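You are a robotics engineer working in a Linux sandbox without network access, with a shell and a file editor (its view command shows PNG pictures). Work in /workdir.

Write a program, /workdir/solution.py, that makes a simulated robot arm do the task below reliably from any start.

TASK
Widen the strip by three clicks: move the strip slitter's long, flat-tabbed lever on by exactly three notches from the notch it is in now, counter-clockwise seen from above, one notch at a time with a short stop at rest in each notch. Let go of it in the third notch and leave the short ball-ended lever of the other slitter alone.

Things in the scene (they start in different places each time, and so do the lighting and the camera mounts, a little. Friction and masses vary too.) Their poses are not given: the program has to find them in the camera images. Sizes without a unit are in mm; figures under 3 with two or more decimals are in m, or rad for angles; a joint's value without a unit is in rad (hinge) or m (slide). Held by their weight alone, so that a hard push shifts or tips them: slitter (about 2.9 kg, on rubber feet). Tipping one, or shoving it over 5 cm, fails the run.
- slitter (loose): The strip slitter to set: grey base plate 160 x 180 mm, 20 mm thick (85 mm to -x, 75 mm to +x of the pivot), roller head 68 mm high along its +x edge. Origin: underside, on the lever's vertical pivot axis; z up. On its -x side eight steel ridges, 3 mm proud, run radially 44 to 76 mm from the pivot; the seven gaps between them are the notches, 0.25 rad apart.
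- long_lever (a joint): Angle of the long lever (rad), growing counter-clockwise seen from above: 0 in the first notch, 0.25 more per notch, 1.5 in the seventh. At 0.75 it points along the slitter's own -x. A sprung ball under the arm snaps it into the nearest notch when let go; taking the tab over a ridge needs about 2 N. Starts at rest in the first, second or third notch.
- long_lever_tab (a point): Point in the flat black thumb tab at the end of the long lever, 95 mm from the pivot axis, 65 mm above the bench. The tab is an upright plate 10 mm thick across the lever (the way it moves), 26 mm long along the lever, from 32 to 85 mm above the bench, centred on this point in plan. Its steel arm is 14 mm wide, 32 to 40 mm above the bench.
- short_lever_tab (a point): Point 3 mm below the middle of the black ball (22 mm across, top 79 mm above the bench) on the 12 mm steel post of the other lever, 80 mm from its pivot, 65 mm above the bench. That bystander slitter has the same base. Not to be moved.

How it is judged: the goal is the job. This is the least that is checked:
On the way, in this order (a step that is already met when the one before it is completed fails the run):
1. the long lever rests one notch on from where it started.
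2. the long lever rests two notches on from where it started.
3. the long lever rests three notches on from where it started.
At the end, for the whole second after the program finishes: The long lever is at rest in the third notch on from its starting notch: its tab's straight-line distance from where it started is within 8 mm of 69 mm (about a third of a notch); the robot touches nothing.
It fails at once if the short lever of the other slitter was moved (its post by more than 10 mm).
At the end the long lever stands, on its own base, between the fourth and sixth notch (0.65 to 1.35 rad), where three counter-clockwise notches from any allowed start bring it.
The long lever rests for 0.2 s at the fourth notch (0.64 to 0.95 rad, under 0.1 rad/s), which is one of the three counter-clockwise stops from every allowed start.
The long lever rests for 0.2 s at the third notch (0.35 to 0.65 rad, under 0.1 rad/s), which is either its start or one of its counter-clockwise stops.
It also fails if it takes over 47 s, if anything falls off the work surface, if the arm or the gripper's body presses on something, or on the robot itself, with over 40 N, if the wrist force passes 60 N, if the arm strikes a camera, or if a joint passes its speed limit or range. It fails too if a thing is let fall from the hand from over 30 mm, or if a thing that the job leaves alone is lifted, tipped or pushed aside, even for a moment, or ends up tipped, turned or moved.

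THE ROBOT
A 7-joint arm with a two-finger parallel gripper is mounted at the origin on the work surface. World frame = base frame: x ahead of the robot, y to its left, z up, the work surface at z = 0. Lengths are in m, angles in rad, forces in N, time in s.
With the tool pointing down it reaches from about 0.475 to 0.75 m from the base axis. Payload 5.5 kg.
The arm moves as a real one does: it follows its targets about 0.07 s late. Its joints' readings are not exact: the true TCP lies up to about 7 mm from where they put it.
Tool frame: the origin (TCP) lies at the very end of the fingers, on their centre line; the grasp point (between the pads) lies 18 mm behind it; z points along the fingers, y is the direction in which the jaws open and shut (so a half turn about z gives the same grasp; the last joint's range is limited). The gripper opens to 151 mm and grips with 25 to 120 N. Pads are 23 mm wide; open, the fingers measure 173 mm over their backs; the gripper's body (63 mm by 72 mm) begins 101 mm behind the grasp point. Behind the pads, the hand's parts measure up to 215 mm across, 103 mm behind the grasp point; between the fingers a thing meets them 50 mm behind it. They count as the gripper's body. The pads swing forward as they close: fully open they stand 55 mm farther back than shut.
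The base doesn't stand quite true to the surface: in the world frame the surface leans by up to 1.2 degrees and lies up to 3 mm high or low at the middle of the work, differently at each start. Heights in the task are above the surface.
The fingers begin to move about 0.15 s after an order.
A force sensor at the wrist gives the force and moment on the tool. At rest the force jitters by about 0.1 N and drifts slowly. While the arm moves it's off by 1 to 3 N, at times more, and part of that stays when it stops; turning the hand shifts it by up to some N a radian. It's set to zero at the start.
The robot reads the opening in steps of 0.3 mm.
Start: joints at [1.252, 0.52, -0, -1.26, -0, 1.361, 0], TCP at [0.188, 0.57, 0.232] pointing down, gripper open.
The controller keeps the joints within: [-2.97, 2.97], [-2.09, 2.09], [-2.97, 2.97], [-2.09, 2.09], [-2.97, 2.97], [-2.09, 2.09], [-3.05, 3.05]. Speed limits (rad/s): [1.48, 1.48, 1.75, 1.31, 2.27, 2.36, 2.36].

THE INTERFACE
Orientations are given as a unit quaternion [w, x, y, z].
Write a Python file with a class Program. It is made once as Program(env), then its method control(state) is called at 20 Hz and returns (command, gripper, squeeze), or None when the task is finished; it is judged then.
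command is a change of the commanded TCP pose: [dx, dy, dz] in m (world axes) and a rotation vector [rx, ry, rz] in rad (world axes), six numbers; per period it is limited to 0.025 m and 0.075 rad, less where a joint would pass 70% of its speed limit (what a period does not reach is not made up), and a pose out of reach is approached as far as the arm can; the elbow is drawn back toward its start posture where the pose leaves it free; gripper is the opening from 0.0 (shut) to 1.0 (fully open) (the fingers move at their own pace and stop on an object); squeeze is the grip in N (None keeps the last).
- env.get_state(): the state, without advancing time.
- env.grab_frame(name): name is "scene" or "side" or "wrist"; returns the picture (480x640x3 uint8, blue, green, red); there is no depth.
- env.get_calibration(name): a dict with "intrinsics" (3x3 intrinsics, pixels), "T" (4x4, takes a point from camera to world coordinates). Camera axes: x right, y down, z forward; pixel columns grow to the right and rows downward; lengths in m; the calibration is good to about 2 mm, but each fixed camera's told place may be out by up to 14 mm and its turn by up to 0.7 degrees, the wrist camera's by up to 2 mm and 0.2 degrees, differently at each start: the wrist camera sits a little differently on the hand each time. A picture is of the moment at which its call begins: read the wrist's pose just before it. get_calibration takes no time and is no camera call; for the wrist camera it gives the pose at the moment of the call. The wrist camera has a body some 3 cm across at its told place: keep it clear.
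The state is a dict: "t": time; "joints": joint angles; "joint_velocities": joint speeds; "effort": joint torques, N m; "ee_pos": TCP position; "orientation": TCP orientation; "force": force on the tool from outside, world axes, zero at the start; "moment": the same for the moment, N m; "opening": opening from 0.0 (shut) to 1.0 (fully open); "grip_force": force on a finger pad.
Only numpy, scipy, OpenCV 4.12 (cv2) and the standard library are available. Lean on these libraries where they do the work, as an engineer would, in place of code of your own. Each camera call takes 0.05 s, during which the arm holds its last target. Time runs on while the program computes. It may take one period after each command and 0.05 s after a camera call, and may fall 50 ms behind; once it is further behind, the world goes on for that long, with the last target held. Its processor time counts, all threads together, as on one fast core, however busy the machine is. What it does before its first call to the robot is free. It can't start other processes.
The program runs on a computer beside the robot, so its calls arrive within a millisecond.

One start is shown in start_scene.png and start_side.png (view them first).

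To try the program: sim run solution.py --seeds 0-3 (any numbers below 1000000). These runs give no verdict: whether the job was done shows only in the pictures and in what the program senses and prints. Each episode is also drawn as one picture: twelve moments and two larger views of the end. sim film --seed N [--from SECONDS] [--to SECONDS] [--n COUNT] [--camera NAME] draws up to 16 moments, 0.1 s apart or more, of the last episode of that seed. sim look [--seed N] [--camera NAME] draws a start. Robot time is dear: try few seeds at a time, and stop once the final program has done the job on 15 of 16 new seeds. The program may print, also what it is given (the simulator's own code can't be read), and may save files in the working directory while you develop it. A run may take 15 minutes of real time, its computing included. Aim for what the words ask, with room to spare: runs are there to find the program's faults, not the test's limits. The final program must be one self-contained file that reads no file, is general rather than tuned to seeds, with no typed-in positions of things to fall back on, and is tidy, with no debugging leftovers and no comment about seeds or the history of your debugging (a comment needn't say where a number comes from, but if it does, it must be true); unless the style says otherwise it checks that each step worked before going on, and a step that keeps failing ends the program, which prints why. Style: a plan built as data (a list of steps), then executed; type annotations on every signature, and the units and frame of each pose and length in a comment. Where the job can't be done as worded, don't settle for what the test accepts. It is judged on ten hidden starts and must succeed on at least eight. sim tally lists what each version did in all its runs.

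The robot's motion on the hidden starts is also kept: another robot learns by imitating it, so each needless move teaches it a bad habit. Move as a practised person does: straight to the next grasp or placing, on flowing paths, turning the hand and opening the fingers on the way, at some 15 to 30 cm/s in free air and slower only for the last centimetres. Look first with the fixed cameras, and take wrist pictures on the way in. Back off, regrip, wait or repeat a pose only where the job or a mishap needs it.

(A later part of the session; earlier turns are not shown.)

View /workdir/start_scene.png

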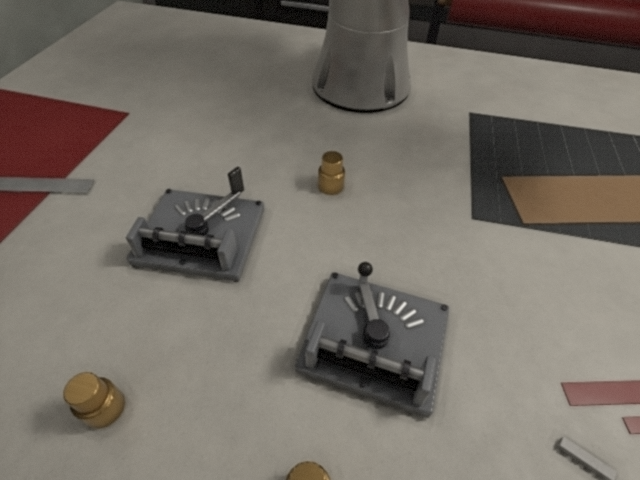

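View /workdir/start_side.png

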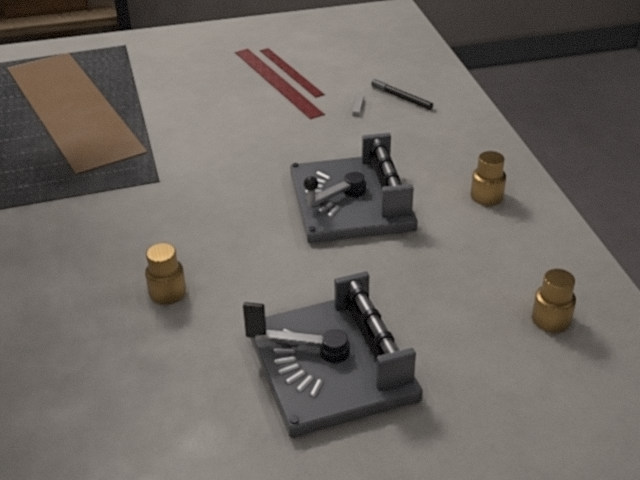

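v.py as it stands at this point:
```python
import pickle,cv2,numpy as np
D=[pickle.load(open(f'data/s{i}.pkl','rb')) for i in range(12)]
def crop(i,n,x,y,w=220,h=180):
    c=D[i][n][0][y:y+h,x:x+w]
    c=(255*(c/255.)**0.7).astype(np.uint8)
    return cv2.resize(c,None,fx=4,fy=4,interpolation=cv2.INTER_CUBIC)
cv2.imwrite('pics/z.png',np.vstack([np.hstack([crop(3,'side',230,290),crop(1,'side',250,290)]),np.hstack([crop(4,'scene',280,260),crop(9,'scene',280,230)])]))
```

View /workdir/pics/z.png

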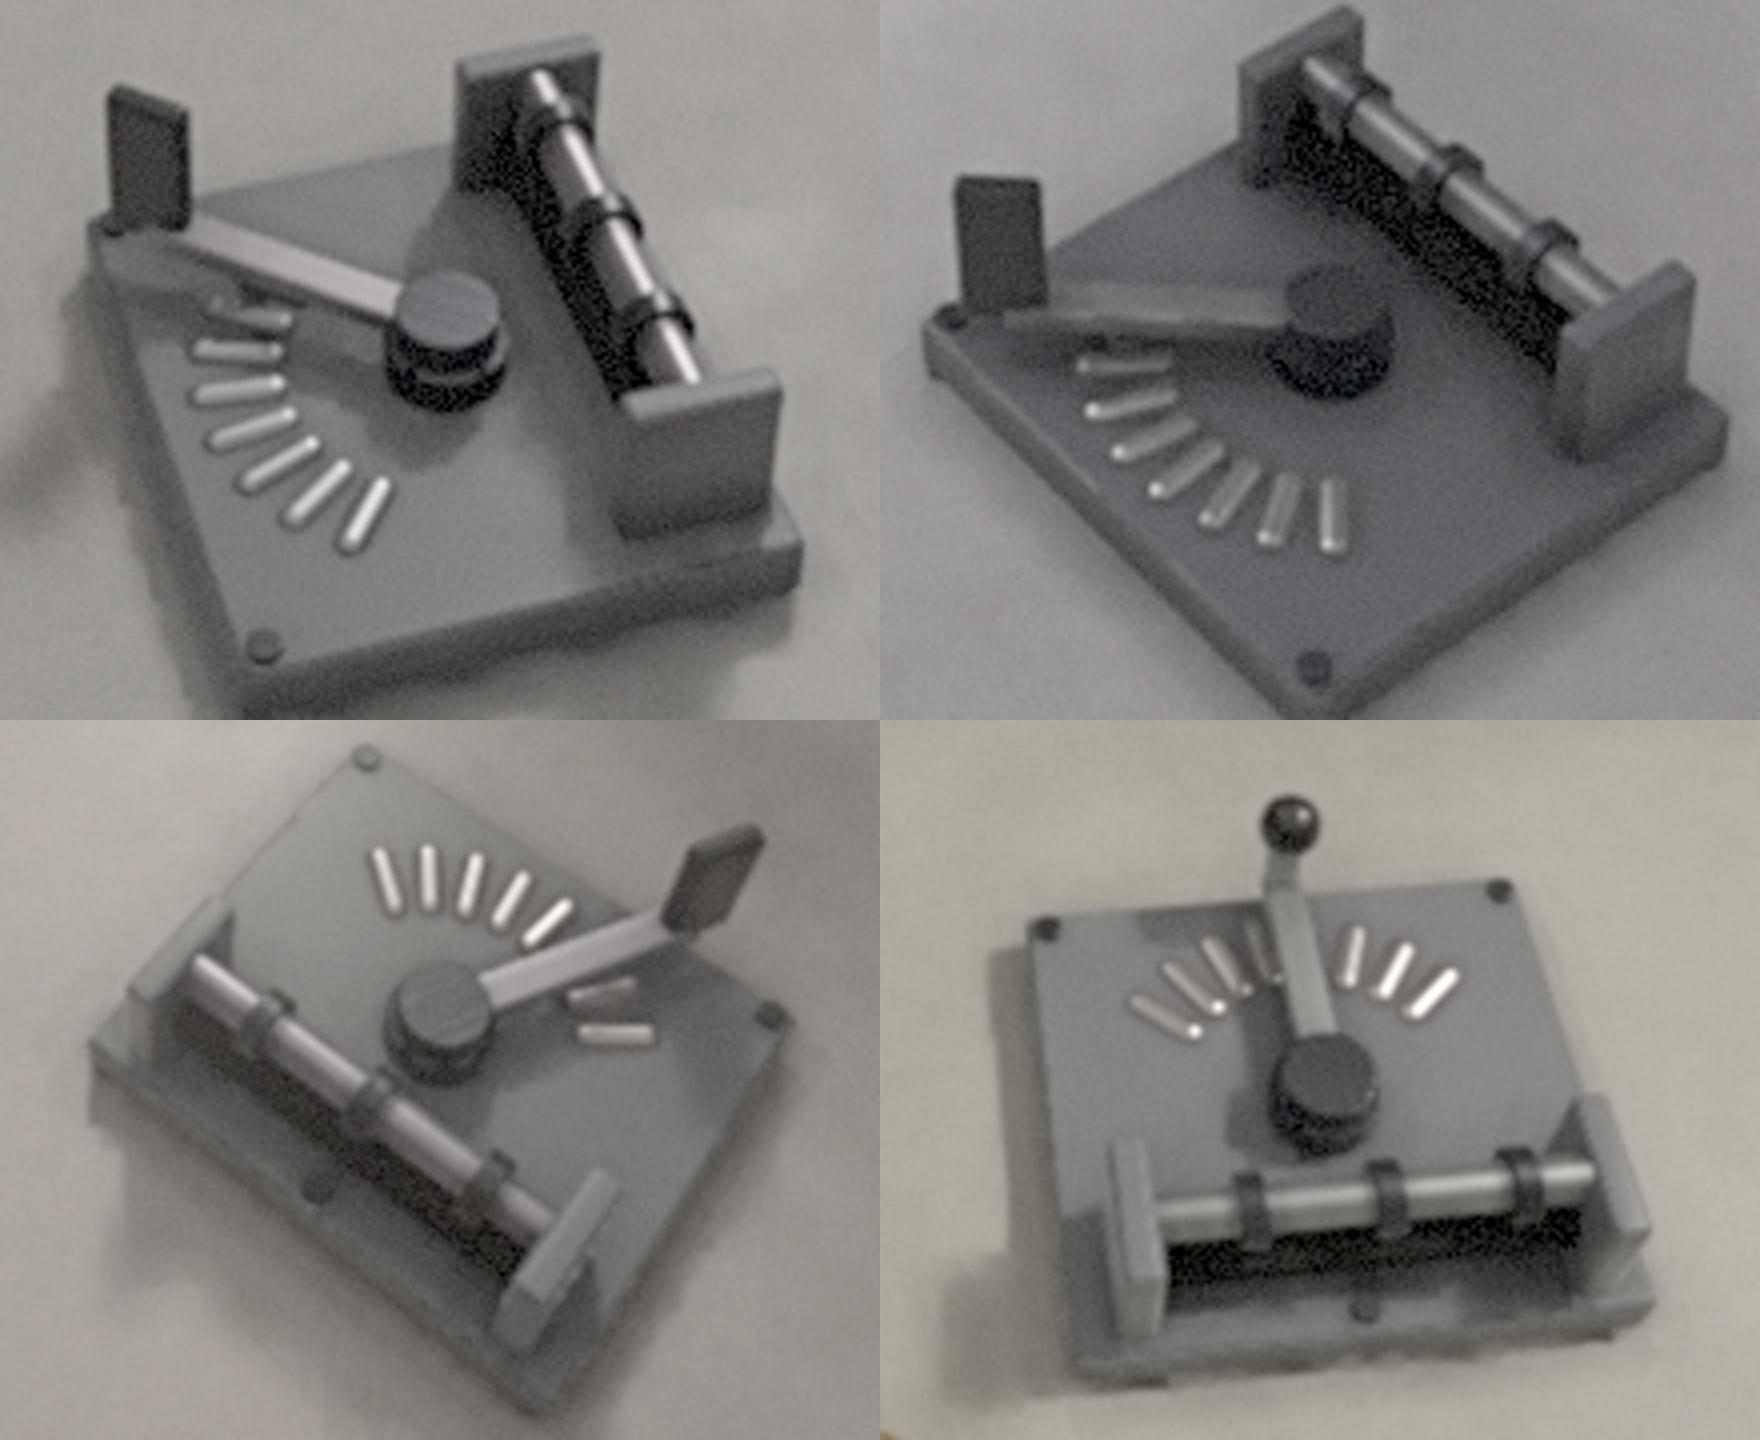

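```bash
cd /workdir; cat > vis.py <<'E'
from __future__ import annotations
from dataclasses import dataclass, replace
import cv2
import numpy as np
from scipy import ndimage
from scipy.optimize import least_squares
from scipy.spatial.transform import Rotation

Array = np.ndarray

# Slitter geometry: m and rad, in the slitter's frame (origin under the pivot, z up).
PLATE_X = (-0.085, 0.075)
PLATE_Y = (-0.090, 0.090)
PLATE_TOP = 0.020
RIDGE_SPAN = (0.044, 0.076)  # distance from the pivot
RIDGE_Z = 0.022
PITCH = 0.25  # from notch to notch
NOTCHES = 7
FIRST_NOTCH = np.pi - 0.75  # bearing of the lever at lever angle 0
RIDGE_BEARINGS = FIRST_NOTCH + PITCH * (np.arange(NOTCHES + 1) - 0.5)

# Lever geometry: m, in the lever's frame (the slitter's, turned so that x runs along the lever).
TAB_RADIUS = 0.095
TAB_BOX = np.array([[0.082, -0.005, 0.032], [0.108, 0.005, 0.085]])  # opposite corners
BALL_CENTRE = np.array([0.080, 0.0, 0.068])
BALL_RADIUS = 0.011

PLAN_CELL = 0.0015  # m per pixel of a plan view


def turn_z(angle: float) -> Array:
    """Rotation matrix for `angle` rad about z."""
    return Rotation.from_rotvec([0.0, 0.0, angle]).as_matrix()


@dataclass(frozen=True)
class Slitter:
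    """Where a slitter stands and how its lever is set."""

    origin: Array  # m, world frame
    axes: Array  # rotation, slitter frame to world
    lever: float = 0.0  # rad from the first notch

    def lever_axes(self) -> Array:
        """Rotation from the lever's frame to the world."""
        return self.axes @ turn_z(FIRST_NOTCH + self.lever)

    def on_base(self, points: Array) -> Array:
        """Points (m) from the slitter's frame to the world."""
        return self.origin + points @ self.axes.T

    def on_lever(self, points: Array) -> Array:
        """Points (m) from the lever's frame to the world."""
        return self.origin + points @ self.lever_axes().T


class View:
    """One picture and the pose it was taken from."""

    def __init__(self, picture: Array, calibration: dict) -> None:
        grey = cv2.cvtColor(picture, cv2.COLOR_BGR2GRAY).astype(np.float32)
        self.shade = np.log(cv2.GaussianBlur(grey, (0, 0), 0.8) + 20.0)  # differences are contrasts
        self.intrinsics = np.asarray(calibration["intrinsics"])  # pixels
        self.axes = np.asarray(calibration["T"])[:3, :3]  # camera frame to world
        self.eye = np.asarray(calibration["T"])[:3, 3]  # m, world frame

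    def project(self, points: Array) -> Array:
        """Pixels (column, row) of world points (m)."""
        rays = (points - self.eye) @ self.axes @ self.intrinsics.T
        return rays[..., :2] / rays[..., 2:]

    def shade_at(self, pixels: Array) -> Array:
        """Log brightness at pixels (column, row); NaN outside the picture."""
        return ndimage.map_coordinates(self.shade, [pixels[..., 1], pixels[..., 0]], order=1, cval=np.nan)

    def plan(self, corner: Array, size: Array) -> Array:
        """Top view at ridge height of the patch at `corner` of `size` (world x, y; m); x runs along a row."""
        cell_to_world = np.column_stack([[PLAN_CELL, 0, 0], [0, PLAN_CELL, 0], np.append(corner, RIDGE_Z) - self.eye])
        return cv2.warpPerspective(self.shade, self.intrinsics @ self.axes.T @ cell_to_world,
                                   tuple(int(n) for n in size / PLAN_CELL),
                                   flags=cv2.INTER_LINEAR | cv2.WARP_INVERSE_MAP, borderMode=cv2.BORDER_REPLICATE)


def direction_field(doubled: Array, strength: Array, full: float) -> Array:
    """Line directions as complex numbers of twice their angle, of a size that saturates near `full`."""
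    return doubled / (np.abs(doubled) + 1e-9) * np.tanh(np.maximum(strength, 0.0) / full)


def plan_features(plan: Array) -> tuple[Array, Array]:
    """Direction fields of the thin bright lines and of the edges in a plan view."""
    smooth = cv2.GaussianBlur(plan, (0, 0), 1.0)
    dx, dy = (cv2.Sobel(smooth, cv2.CV_32F, *order, scale=1 / 8) for order in ((1, 0), (0, 1)))
    dxx, dyy, dxy = (cv2.Sobel(smooth, cv2.CV_32F, *order, scale=1 / 4) for order in ((2, 0), (0, 2), (1, 1)))
    bend = (dxx - dyy) + 2j * dxy
    slope = dx + 1j * dy
    lines = direction_field(bend, np.minimum(np.abs(bend), -(dxx + dyy)) - 0.005, 0.03)
    return lines, direction_field(-slope ** 2, np.abs(slope), 0.03)


def fan_votes(lines: Array) -> Array:
    """For each cell, how many bright lines point at it from a ridge's distance."""
    reach = int(RIDGE_SPAN[1] / PLAN_CELL)
    span = np.arange(-reach, reach + 1) * PLAN_CELL
    offset = span[None, :] + 1j * span[:, None]
    ring = (np.abs(offset) > RIDGE_SPAN[0]) & (np.abs(offset) < RIDGE_SPAN[1])
    kernel = (ring * np.exp(2j * np.angle(offset))).astype(np.complex64)
    return sum(cv2.filter2D(np.float32(part(lines)), -1, part(kernel).copy(), borderType=cv2.BORDER_CONSTANT)
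               for part in (np.real, np.imag))


def match_base(lines: Array, edges: Array, cell: complex) -> tuple[float, complex, float]:
    """Best match of ridges and plate outline near a plan cell: score, pivot cell and yaw (rad)."""
    spokes = np.repeat(np.exp(1j * RIDGE_BEARINGS), 5)
    ridges = spokes * np.tile(np.linspace(RIDGE_SPAN[0] + 0.004, RIDGE_SPAN[1] - 0.004, 5), len(RIDGE_BEARINGS))
    xs, ys = np.linspace(PLATE_X[0] + 0.005, 0.0, 10), np.linspace(PLATE_Y[0] + 0.005, PLATE_Y[1] - 0.005, 20)
    rim = np.concatenate([xs + 1j * PLATE_Y[0], xs + 1j * PLATE_Y[1], PLATE_X[0] + 1j * ys])
    rim_directions = np.repeat([1, 1j], 20)

    def best_of(cells: Array, yaws: Array) -> tuple[float, complex, float]:
        turns = np.exp(1j * yaws)[:, None]
        score = 0.0
        for field, points, directions in ((lines, ridges, spokes), (edges, rim, rim_directions)):
            at = cells[:, None, None] + turns * points / PLAN_CELL
            found = field[np.clip(np.rint(at.imag).astype(int), 0, field.shape[0] - 1),
                          np.clip(np.rint(at.real).astype(int), 0, field.shape[1] - 1)]
            agreement = np.maximum((found * np.conj(turns * directions) ** 2).real, 0.0)
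            score = score + (agreement ** 3 / (np.abs(found) ** 2 + 1e-9)).mean(axis=-1) / 2
        i, j = np.unravel_index(np.argmax(score), score.shape)
        return float(score[i, j]), cells[i], float(yaws[j])

    def grid(steps: Array) -> Array:
        return (steps[:, None] + 1j * steps).ravel()

    _, cell, yaw = best_of(cell + grid(np.arange(-4, 5, 2)), np.arange(-np.pi, np.pi, 0.03))
    return best_of(cell + grid(np.arange(-2, 2.1, 1.0)), yaw + np.arange(-0.04, 0.041, 0.01))


def find_bases(view: View, corner: Array, size: Array, tries: int) -> list[tuple[float, Slitter]]:
    """Scored slitter bases in the patch at `corner` of `size` (world x, y; m), best first."""
    lines, edges = plan_features(view.plan(corner, size))
    votes = fan_votes(lines)
    found = []
    for _ in range(tries):
        peak = cv2.minMaxLoc(votes)[3]
        cv2.circle(votes, peak, int(0.03 / PLAN_CELL), 0.0, -1)
        score, cell, yaw = match_base(lines, edges, complex(*peak))
        origin = np.append(corner + PLAN_CELL * np.array([cell.real, cell.imag]), 0.0)
        found.append((score, Slitter(origin, turn_z(yaw))))
    return sorted(found, key=lambda item: -item[0])


def box_corners(box: Array) -> Array:
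    return np.stack(np.meshgrid(*box.T), -1).reshape(-1, 3)


def dark_outline(view: View, points: Array) -> float:
    """How well (up to 1) a dark shape in the picture fills the outline of these world points (m)."""
    hull = cv2.convexHull(view.project(points).astype(np.float32))[:, 0]
    sides = np.roll(hull, -1, axis=0) - hull
    lengths = np.linalg.norm(sides, axis=1)
    starts = np.cumsum(lengths) - lengths
    along = np.linspace(0.0, lengths.sum(), 40, endpoint=False)
    side = np.searchsorted(starts, along, side="right") - 1
    ahead = sides[side] / lengths[side, None]
    rim = hull[side] + ahead * (along - starts[side])[:, None]
    outward = 2.0 * ahead[:, ::-1] * [1, -1]
    rim = rim + np.mgrid[-3:4, -3:4].reshape(2, -1).T[:, None]
    contrast = np.nan_to_num(view.shade_at(rim + outward) - view.shade_at(rim - outward))
    return float(np.tanh(contrast / 0.3).mean(axis=1).max())


def lever_scores(view: View, base: Slitter) -> Array:
    """Evidence for a tab (row 0) and for a ball (row 1) in each notch."""
    sight = base.origin - view.eye
    around = np.linspace(0.0, 2 * np.pi, 16, endpoint=False)
    disc = BALL_RADIUS * np.column_stack([np.cos(around), np.sin(around)]) @ np.linalg.svd(sight[None])[2][1:]
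    settings = [replace(base, lever=PITCH * notch) for notch in range(NOTCHES)]
    return np.array([[dark_outline(view, s.on_lever(box_corners(TAB_BOX))) for s in settings],
                     [dark_outline(view, s.on_lever(BALL_CENTRE) + disc) for s in settings]])
E
cat > t1.py <<'E'
import pickle,time
from vis import *
np.set_printoptions(precision=2,suppress=True,linewidth=200)
cv2.setNumThreads(1)
for i in range(12):
    d=pickle.load(open(f'data/s{i}.pkl','rb'))
    for n in ('scene','side'):
        t=time.time()
        v=View(*d[n]); f=find_bases(v,np.array([0.3,-0.45]),np.array([0.6,0.9]),5)
        t=time.time()-t
        print(i,n,np.array([a for a,b in f]),'%.3f'%t)
        for s,b in sorted(f[:2],key=lambda a:a[1].origin[1]):
            L=lever_scores(v,b)
            print('     ',(b.origin[:2]*1000).round(),'%.2f'%np.arctan2(b.axes[1,0],b.axes[0,0]),L[0],L[1])
E
python3 t1.py
```

```text
0 scene [0.63 0.61 0.18 0.17 0.09] 0.210
      [ 642. -150.] 0.26 [-0.01 -0.03 -0.   -0.01 -0.01  0.4   0.09] [-0.06  0.01  0.01 -0.    0.01  0.96  0.09]
      [615. 158.] -0.49 [-0.01 -0.04  0.8  -0.01 -0.01 -0.01  0.  ] [ 0.05  0.21  0.59 -0.01  0.   -0.04  0.02]
0 side [0.25 0.24 0.24 0.22 0.19] 0.146
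      [ 699. -141.] 0.20 [-0.02  0.11  0.11  0.07 -0.04  0.19 -0.02] [-0.07  0.12  0.13 -0.03  0.38  0.57  0.1 ]
      [564. 196.] -2.08 [-0.01  0.01  0.09  0.03  0.01  0.21 -0.04] [ 0.01  0.    0.01  0.01  0.01 -0.01 -0.02]
1 scene [0.73 0.59 0.19 0.18 0.16] 0.143
      [ 597. -174.] 0.44 [ 0.61  0.09 -0.   -0.    0.01 -0.01 -0.02] [ 0.56 -0.03  0.03  0.01  0.03  0.01 -0.03]
      [621. 202.] -0.11 [-0.   -0.02  0.01  0.01 -0.08  0.42 -0.05] [-0.05 -0.    0.01  0.03 -0.03  0.99 -0.02]
1 side [0.2  0.19 0.17 0.16 0.14] 0.148
      [664. 229.] 1.15 [ 0.01  0.09  0.47 -0.01  0.22  0.17  0.01] [ 0.2   0.17  0.18  0.17  0.4   0.42 -0.01]
      [664. 346.] 1.46 [ 0.02 -0.06  0.11  0.42  0.38 -0.    0.11] [ 0.02  0.08  0.48 -0.1  -0.07  0.17  0.35]
2 scene [0.64 0.22 0.21 0.2  0.18] 0.150
      [578. 167.] -0.43 [-0.01  0.73 -0.06 -0.01 -0.   -0.   -0.  ] [ 0.25  0.7  -0.   -0.    0.01 -0.01 -0.01]
      [429. 260.] 2.79 [-0.01 -0.02  0.04  0.19  0.18 -0.01  0.01] [-0.    0.    0.03  0.17  0.5   0.02  0.01]
2 side [0.63 0.59 0.22 0.22 0.2 ] 0.163
      [ 636. -150.] -0.44 [ 0.02 -0.05  0.22  0.15  0.01  0.11  0.24] [-0.01  0.18  0.    0.99  0.57  0.19  0.53]
      [588. 176.] -0.42 [ 0.22  0.82 -0.08 -0.07 -0.01 -0.06  0.19] [ 0.01  0.22  0.75  0.33 -0.05  0.26  0.62]
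3 scene [0.55 0.44 0.18 0.18 0.16] 0.186
      [ 564. -168.] 0.09 [ 0.66  0.3  -0.01 -0.02 -0.01 -0.02  0.1 ] [ 0.3   0.01 -0.01  0.01  0.01 -0.01  0.01]
      [561. 158.] -0.36 [ 0.1  -0.04  0.4  -0.05  0.08 -0.04 -0.02] [-0.04 -0.    0.98  0.23  0.01 -0.03 -0.01]
3 side [0.68 0.23 0.22 0.2  0.18] 0.170
      [ 478. -272.] -2.33 [ 0.09 -0.05  0.03  0.33  0.03  0.2   0.23] [-0.01  0.11  0.57  0.21  0.1   0.45  0.24]
      [ 558. -189.] 0.07 [0.71 0.31 0.12 0.18 0.21 0.19 0.03] [ 0.15  0.41  0.13  0.2   0.21 -0.05  0.13]
4 scene [0.73 0.69 0.18 0.18 0.15] 0.175
      [ 613. -189.] -0.32 [ 0.07 -0.06 -0.01 -0.   -0.01  0.27  0.09] [ 0.14  0.   -0.   -0.   -0.06  0.94  0.28]
      [660. 177.] -0.41 [-0.06  0.72 -0.03 -0.02 -0.01  0.01  0.02] [ 0.28  0.35 -0.01 -0.02 -0.01 -0.01  0.02]
4 side [0.7  0.23 0.16 0.15 0.1 ] 0.176
      [ 618. -188.] -0.32 [ 0.1   0.08 -0.07 -0.07 -0.1  -0.    0.19] [-0.03  0.23  0.19  0.04  0.1   0.94  0.24]
      [ 675. -155.] 1.22 [0.05 0.26 0.14 0.31 0.32 0.01 0.04] [ 0.08  0.37  0.2   0.36  0.45 -0.03  0.09]
5 scene [0.81 0.64 0.28 0.19 0.17] 0.171
      [ 555. -183.] -0.18 [-0.04 -0.04  0.74  0.07 -0.01 -0.03  0.15] [-0.06  0.73  0.42  0.   -0.   -0.02  0.14]
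      [654. 195.] -0.45 [-0.02 -0.03 -0.    0.01  0.48 -0.04 -0.02] [ 0.   -0.   -0.   -0.01  0.99  0.03 -0.03]
5 side [0.74 0.29 0.24 0.2  0.15] 0.178
      [ 543. -183.] -0.23 [0.06 0.08 0.77 0.27 0.11 0.2  0.29] [-0.03  0.2   0.33  0.33  0.16  0.49  0.2 ]
      [ 594. -136.] 1.15 [ 0.02  0.11  0.29  0.13  0.13  0.31 -0.07] [ 0.2   0.15  0.21 -0.08 -0.03  0.45 -0.16]
6 scene [0.74 0.68 0.28 0.21 0.14] 0.193
      [ 684. -163.] -0.16 [ 0.09  0.09 -0.06 -0.01 -0.01 -0.03  0.14] [ 0.98  0.01 -0.02 -0.01 -0.   -0.04  0.24]
      [615. 167.] -0.12 [ 0.67 -0.04 -0.01  0.    0.03  0.    0.03] [ 0.46  0.    0.    0.02  0.03 -0.02  0.06]
6 side [0.23 0.22 0.19 0.19 0.19] 0.202
      [ 753. -156.] -0.05 [-0.01  0.15  0.19  0.06  0.06  0.27  0.05] [-0.02 -0.02  0.14  0.21  0.46  0.35  0.43]
      [ 752. -105.] 0.52 [ 0.19  0.03  0.2   0.06  0.33 -0.09  0.04] [ 0.01 -0.02  0.13 -0.01  0.03  0.31 -0.14]
7 scene [0.66 0.6  0.22 0.21 0.16] 0.184
      [ 578. -141.] -0.27 [ 0.32  0.77  0.18 -0.07 -0.02 -0.01  0.14] [ 0.37  0.15 -0.04 -0.01 -0.02 -0.    0.18]
      [619. 208.] 0.33 [ 0.08  0.01  0.46 -0.05 -0.03 -0.03  0.  ] [ 0.23  0.03  0.95  0.1  -0.03 -0.02  0.08]
7 side [0.59 0.19 0.19 0.16 0.11] 0.174
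      [621. 214.] 0.31 [ 0.22  0.04  0.09  0.3   0.07 -0.04  0.13] [-0.02  0.56  0.96  0.29  0.15  0.29  0.62]
      [366. 342.] 1.56 [ 0.02  0.13  0.14  0.54  0.01 -0.01  0.  ] [ 0.03  0.15  0.3   0.47  0.    0.01 -0.  ]
8 scene [0.72 0.65 0.29 0.2  0.18] 0.174
      [ 674. -183.] -0.13 [-0.01  0.2   0.29  0.   -0.   -0.01  0.12] [ 0.48  0.97  0.16  0.02 -0.   -0.   -0.02]
      [603. 204.] 0.28 [ 0.03  0.84 -0.01 -0.    0.01 -0.03  0.  ] [-0.02  0.37 -0.01  0.01  0.01  0.01 -0.01]
8 side [0.7  0.21 0.19 0.18 0.12] 0.183
      [ 724. -207.] -0.05 [-0.   -0.01  0.06  0.04  0.05  0.14  0.03] [-0.09  0.14  0.05  0.17  0.46  0.45  0.01]
      [ 657. -202.] -0.12 [0.27 0.06 0.15 0.08 0.16 0.11 0.18] [0.11 0.83 0.24 0.38 0.27 0.2  0.23]
9 scene [0.73 0.6  0.26 0.15 0.14] 0.161
      [ 635. -136.] 0.30 [-0.08  0.73  0.04  0.01  0.01  0.01  0.11] [ 0.72  0.56  0.    0.01  0.   -0.01 -0.01]
      [656. 167.] 0.44 [ 0.09 -0.   -0.02  0.49 -0.   -0.   -0.01] [ 0.2  -0.01 -0.05  0.99  0.02 -0.01  0.14]
9 side [0.33 0.21 0.21 0.14 0.12] 0.171
      [594. 134.] -2.75 [ 0.25  0.41  0.23  0.19  0.32  0.45 -0.16] [ 0.24  0.39  0.38  0.28  0.37  0.43 -0.13]
      [686. 231.] 1.22 [ 0.09  0.06  0.09  0.26  0.2   0.36 -0.1 ] [-0.05  0.2   0.42  0.23  0.32  0.1   0.26]
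10 scene [0.72 0.6  0.27 0.25 0.1 ] 0.184
      [ 613. -186.] 0.37 [-0.01 -0.04  0.01  0.    0.01  0.49  0.08] [-0.    0.01  0.03 -0.01 -0.02  0.93  0.08]
      [674. 167.] -0.32 [ 0.03 -0.    0.75 -0.02  0.01 -0.01  0.01] [ 0.1  -0.15  0.62 -0.02  0.01 -0.02  0.01]
10 side [0.21 0.21 0.2  0.19 0.15] 0.194
      [ 648. -135.] 1.09 [ 0.17 -0.   -0.03  0.3  -0.03  0.38 -0.08] [ 0.14 -0.01  0.22  0.26  0.02  0.52  0.3 ]
      [738. 228.] 1.31 [0.13 0.35 0.12 0.3  0.14 0.01 0.02] [ 0.14  0.12  0.22  0.16  0.42 -0.07  0.01]
11 scene [0.7  0.64 0.27 0.24 0.23] 0.173
      [ 558. -152.] -0.37 [ 0.01 -0.09  0.34  0.3  -0.07 -0.03  0.15] [ 0.26  0.7   0.99  0.13  0.   -0.02  0.08]
      [556. 165.] -0.47 [-0.05  0.79 -0.08 -0.   -0.01 -0.01  0.08] [ 0.69  0.25 -0.01  0.01 -0.01  0.    0.09]
11 side [0.59 0.21 0.2  0.14 0.12] 0.171
      [ 619. -156.] -0.29 [0.01 0.01 0.34 0.15 0.1  0.09 0.04] [-0.03  0.11  0.14  0.21  0.12  0.27  0.42]
      [ 562. -143.] -0.37 [ 0.08  0.22  0.01 -0.04 -0.01 -0.04  0.11] [0.07 0.39 0.91 0.11 0.07 0.2  0.29]
```

```bash
cd /workdir; python3 - <<'E'
import re
s=open('vis.py').read()
a=s.index('def fan_votes'); b=s.index('def match_base')
s=s[:a]+'''def fan_votes(lines: Array) -> Array:
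    """For each cell, from how many directions bright lines point at it from a ridge's distance."""
    coarse = cv2.pyrDown(np.dstack([lines.real, lines.imag]).astype(np.float32))
    size = np.linalg.norm(coarse, axis=2)
    reach = int(RIDGE_SPAN[1] / (2 * PLAN_CELL))
    span = np.arange(-reach, reach + 1) * 2 * PLAN_CELL
    offset = span[None, :] + 1j * span[:, None]
    ring = (np.abs(offset) > RIDGE_SPAN[0]) & (np.abs(offset) < RIDGE_SPAN[1])
    sectors = np.arange(24) * np.pi / 12
    votes = []
    for bearing in sectors:
        aligned = np.maximum(coarse @ np.float32([np.cos(2 * bearing), np.sin(2 * bearing)]) - 0.8 * size, 0.0)
        kernel = ring & (np.abs(np.angle(offset * np.exp(-1j * bearing))) < PITCH / 2)
        vote = cv2.filter2D(aligned, -1, np.float32(kernel / kernel.sum()), borderType=cv2.BORDER_CONSTANT)
        votes.append(np.sqrt(np.maximum(vote, 0.0)))
    fans = ndimage.uniform_filter1d(np.array(votes), NOTCHES + 1, axis=0, mode="wrap")
    return cv2.pyrUp(fans.max(axis=0))


'''+s[b:]
open('vis.py','w').write(s)
E
python3 t1.py | grep -v '^ '
cat > t2.py <<'E'
import pickle
from vis import *
out=[]
for i in (0,1,6):
    d=pickle.load(open(f'data/s{i}.pkl','rb'))
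    v=View(*d['side']); p=v.plan(np.array([0.3,-0.45]),np.array([0.6,0.9])); l,e=plan_features(p); vo=fan_votes(l)
    out.append(np.hstack([cv2.normalize(np.float32(a),None,0,255,cv2.NORM_MINMAX) for a in (p,abs(l),abs(e),vo)]))
cv2.imwrite('pics/z.png',np.vstack(out))
E
python3 t2.py
```

View /workdir/pics/z.png

```text
0 scene [0.63 0.61 0.27 0.2  0.13] 0.279
0 side [0.65 0.5  0.27 0.26 0.25] 0.260
1 scene [0.73 0.6  0.33 0.19 0.17] 0.263
1 side [0.64 0.24 0.21 0.2  0.19] 0.258
2 scene [0.66 0.5  0.21 0.19 0.17] 0.258
2 side [0.63 0.62 0.25 0.23 0.23] 0.245
3 scene [0.55 0.44 0.24 0.2  0.17] 0.302
3 side [0.68 0.52 0.23 0.22 0.19] 0.255
4 scene [0.73 0.69 0.23 0.2  0.17] 0.263
4 side [0.7  0.52 0.23 0.21 0.14] 0.248
5 scene [0.81 0.64 0.23 0.2  0.19] 0.243
5 side [0.74 0.52 0.26 0.25 0.24] 0.260
6 scene [0.74 0.68 0.27 0.22 0.19] 0.283
6 side [0.73 0.6  0.25 0.24 0.18] 0.259
7 scene [0.66 0.6  0.22 0.21 0.18] 0.270
7 side [0.65 0.59 0.21 0.2  0.17] 0.281
8 scene [0.72 0.65 0.31 0.28 0.22] 0.264
8 side [0.7  0.36 0.22 0.16 0.16] 0.286
9 scene [0.73 0.63 0.22 0.19 0.15] 0.263
9 side [0.53 0.3  0.22 0.19 0.18] 0.314
10 scene [0.72 0.6  0.31 0.17 0.16] 0.253
10 side [0.6  0.46 0.21 0.2  0.17] 0.280
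11 scene [0.7  0.64 0.29 0.26 0.25] 0.268
11 side [0.59 0.56 0.2  0.19 0.14] 0.238
[ WARN:0@0.925] global loadsave.cpp:1063 imwrite_ Unsupported depth image for selected encoder is fallbacked to CV_8U.
```

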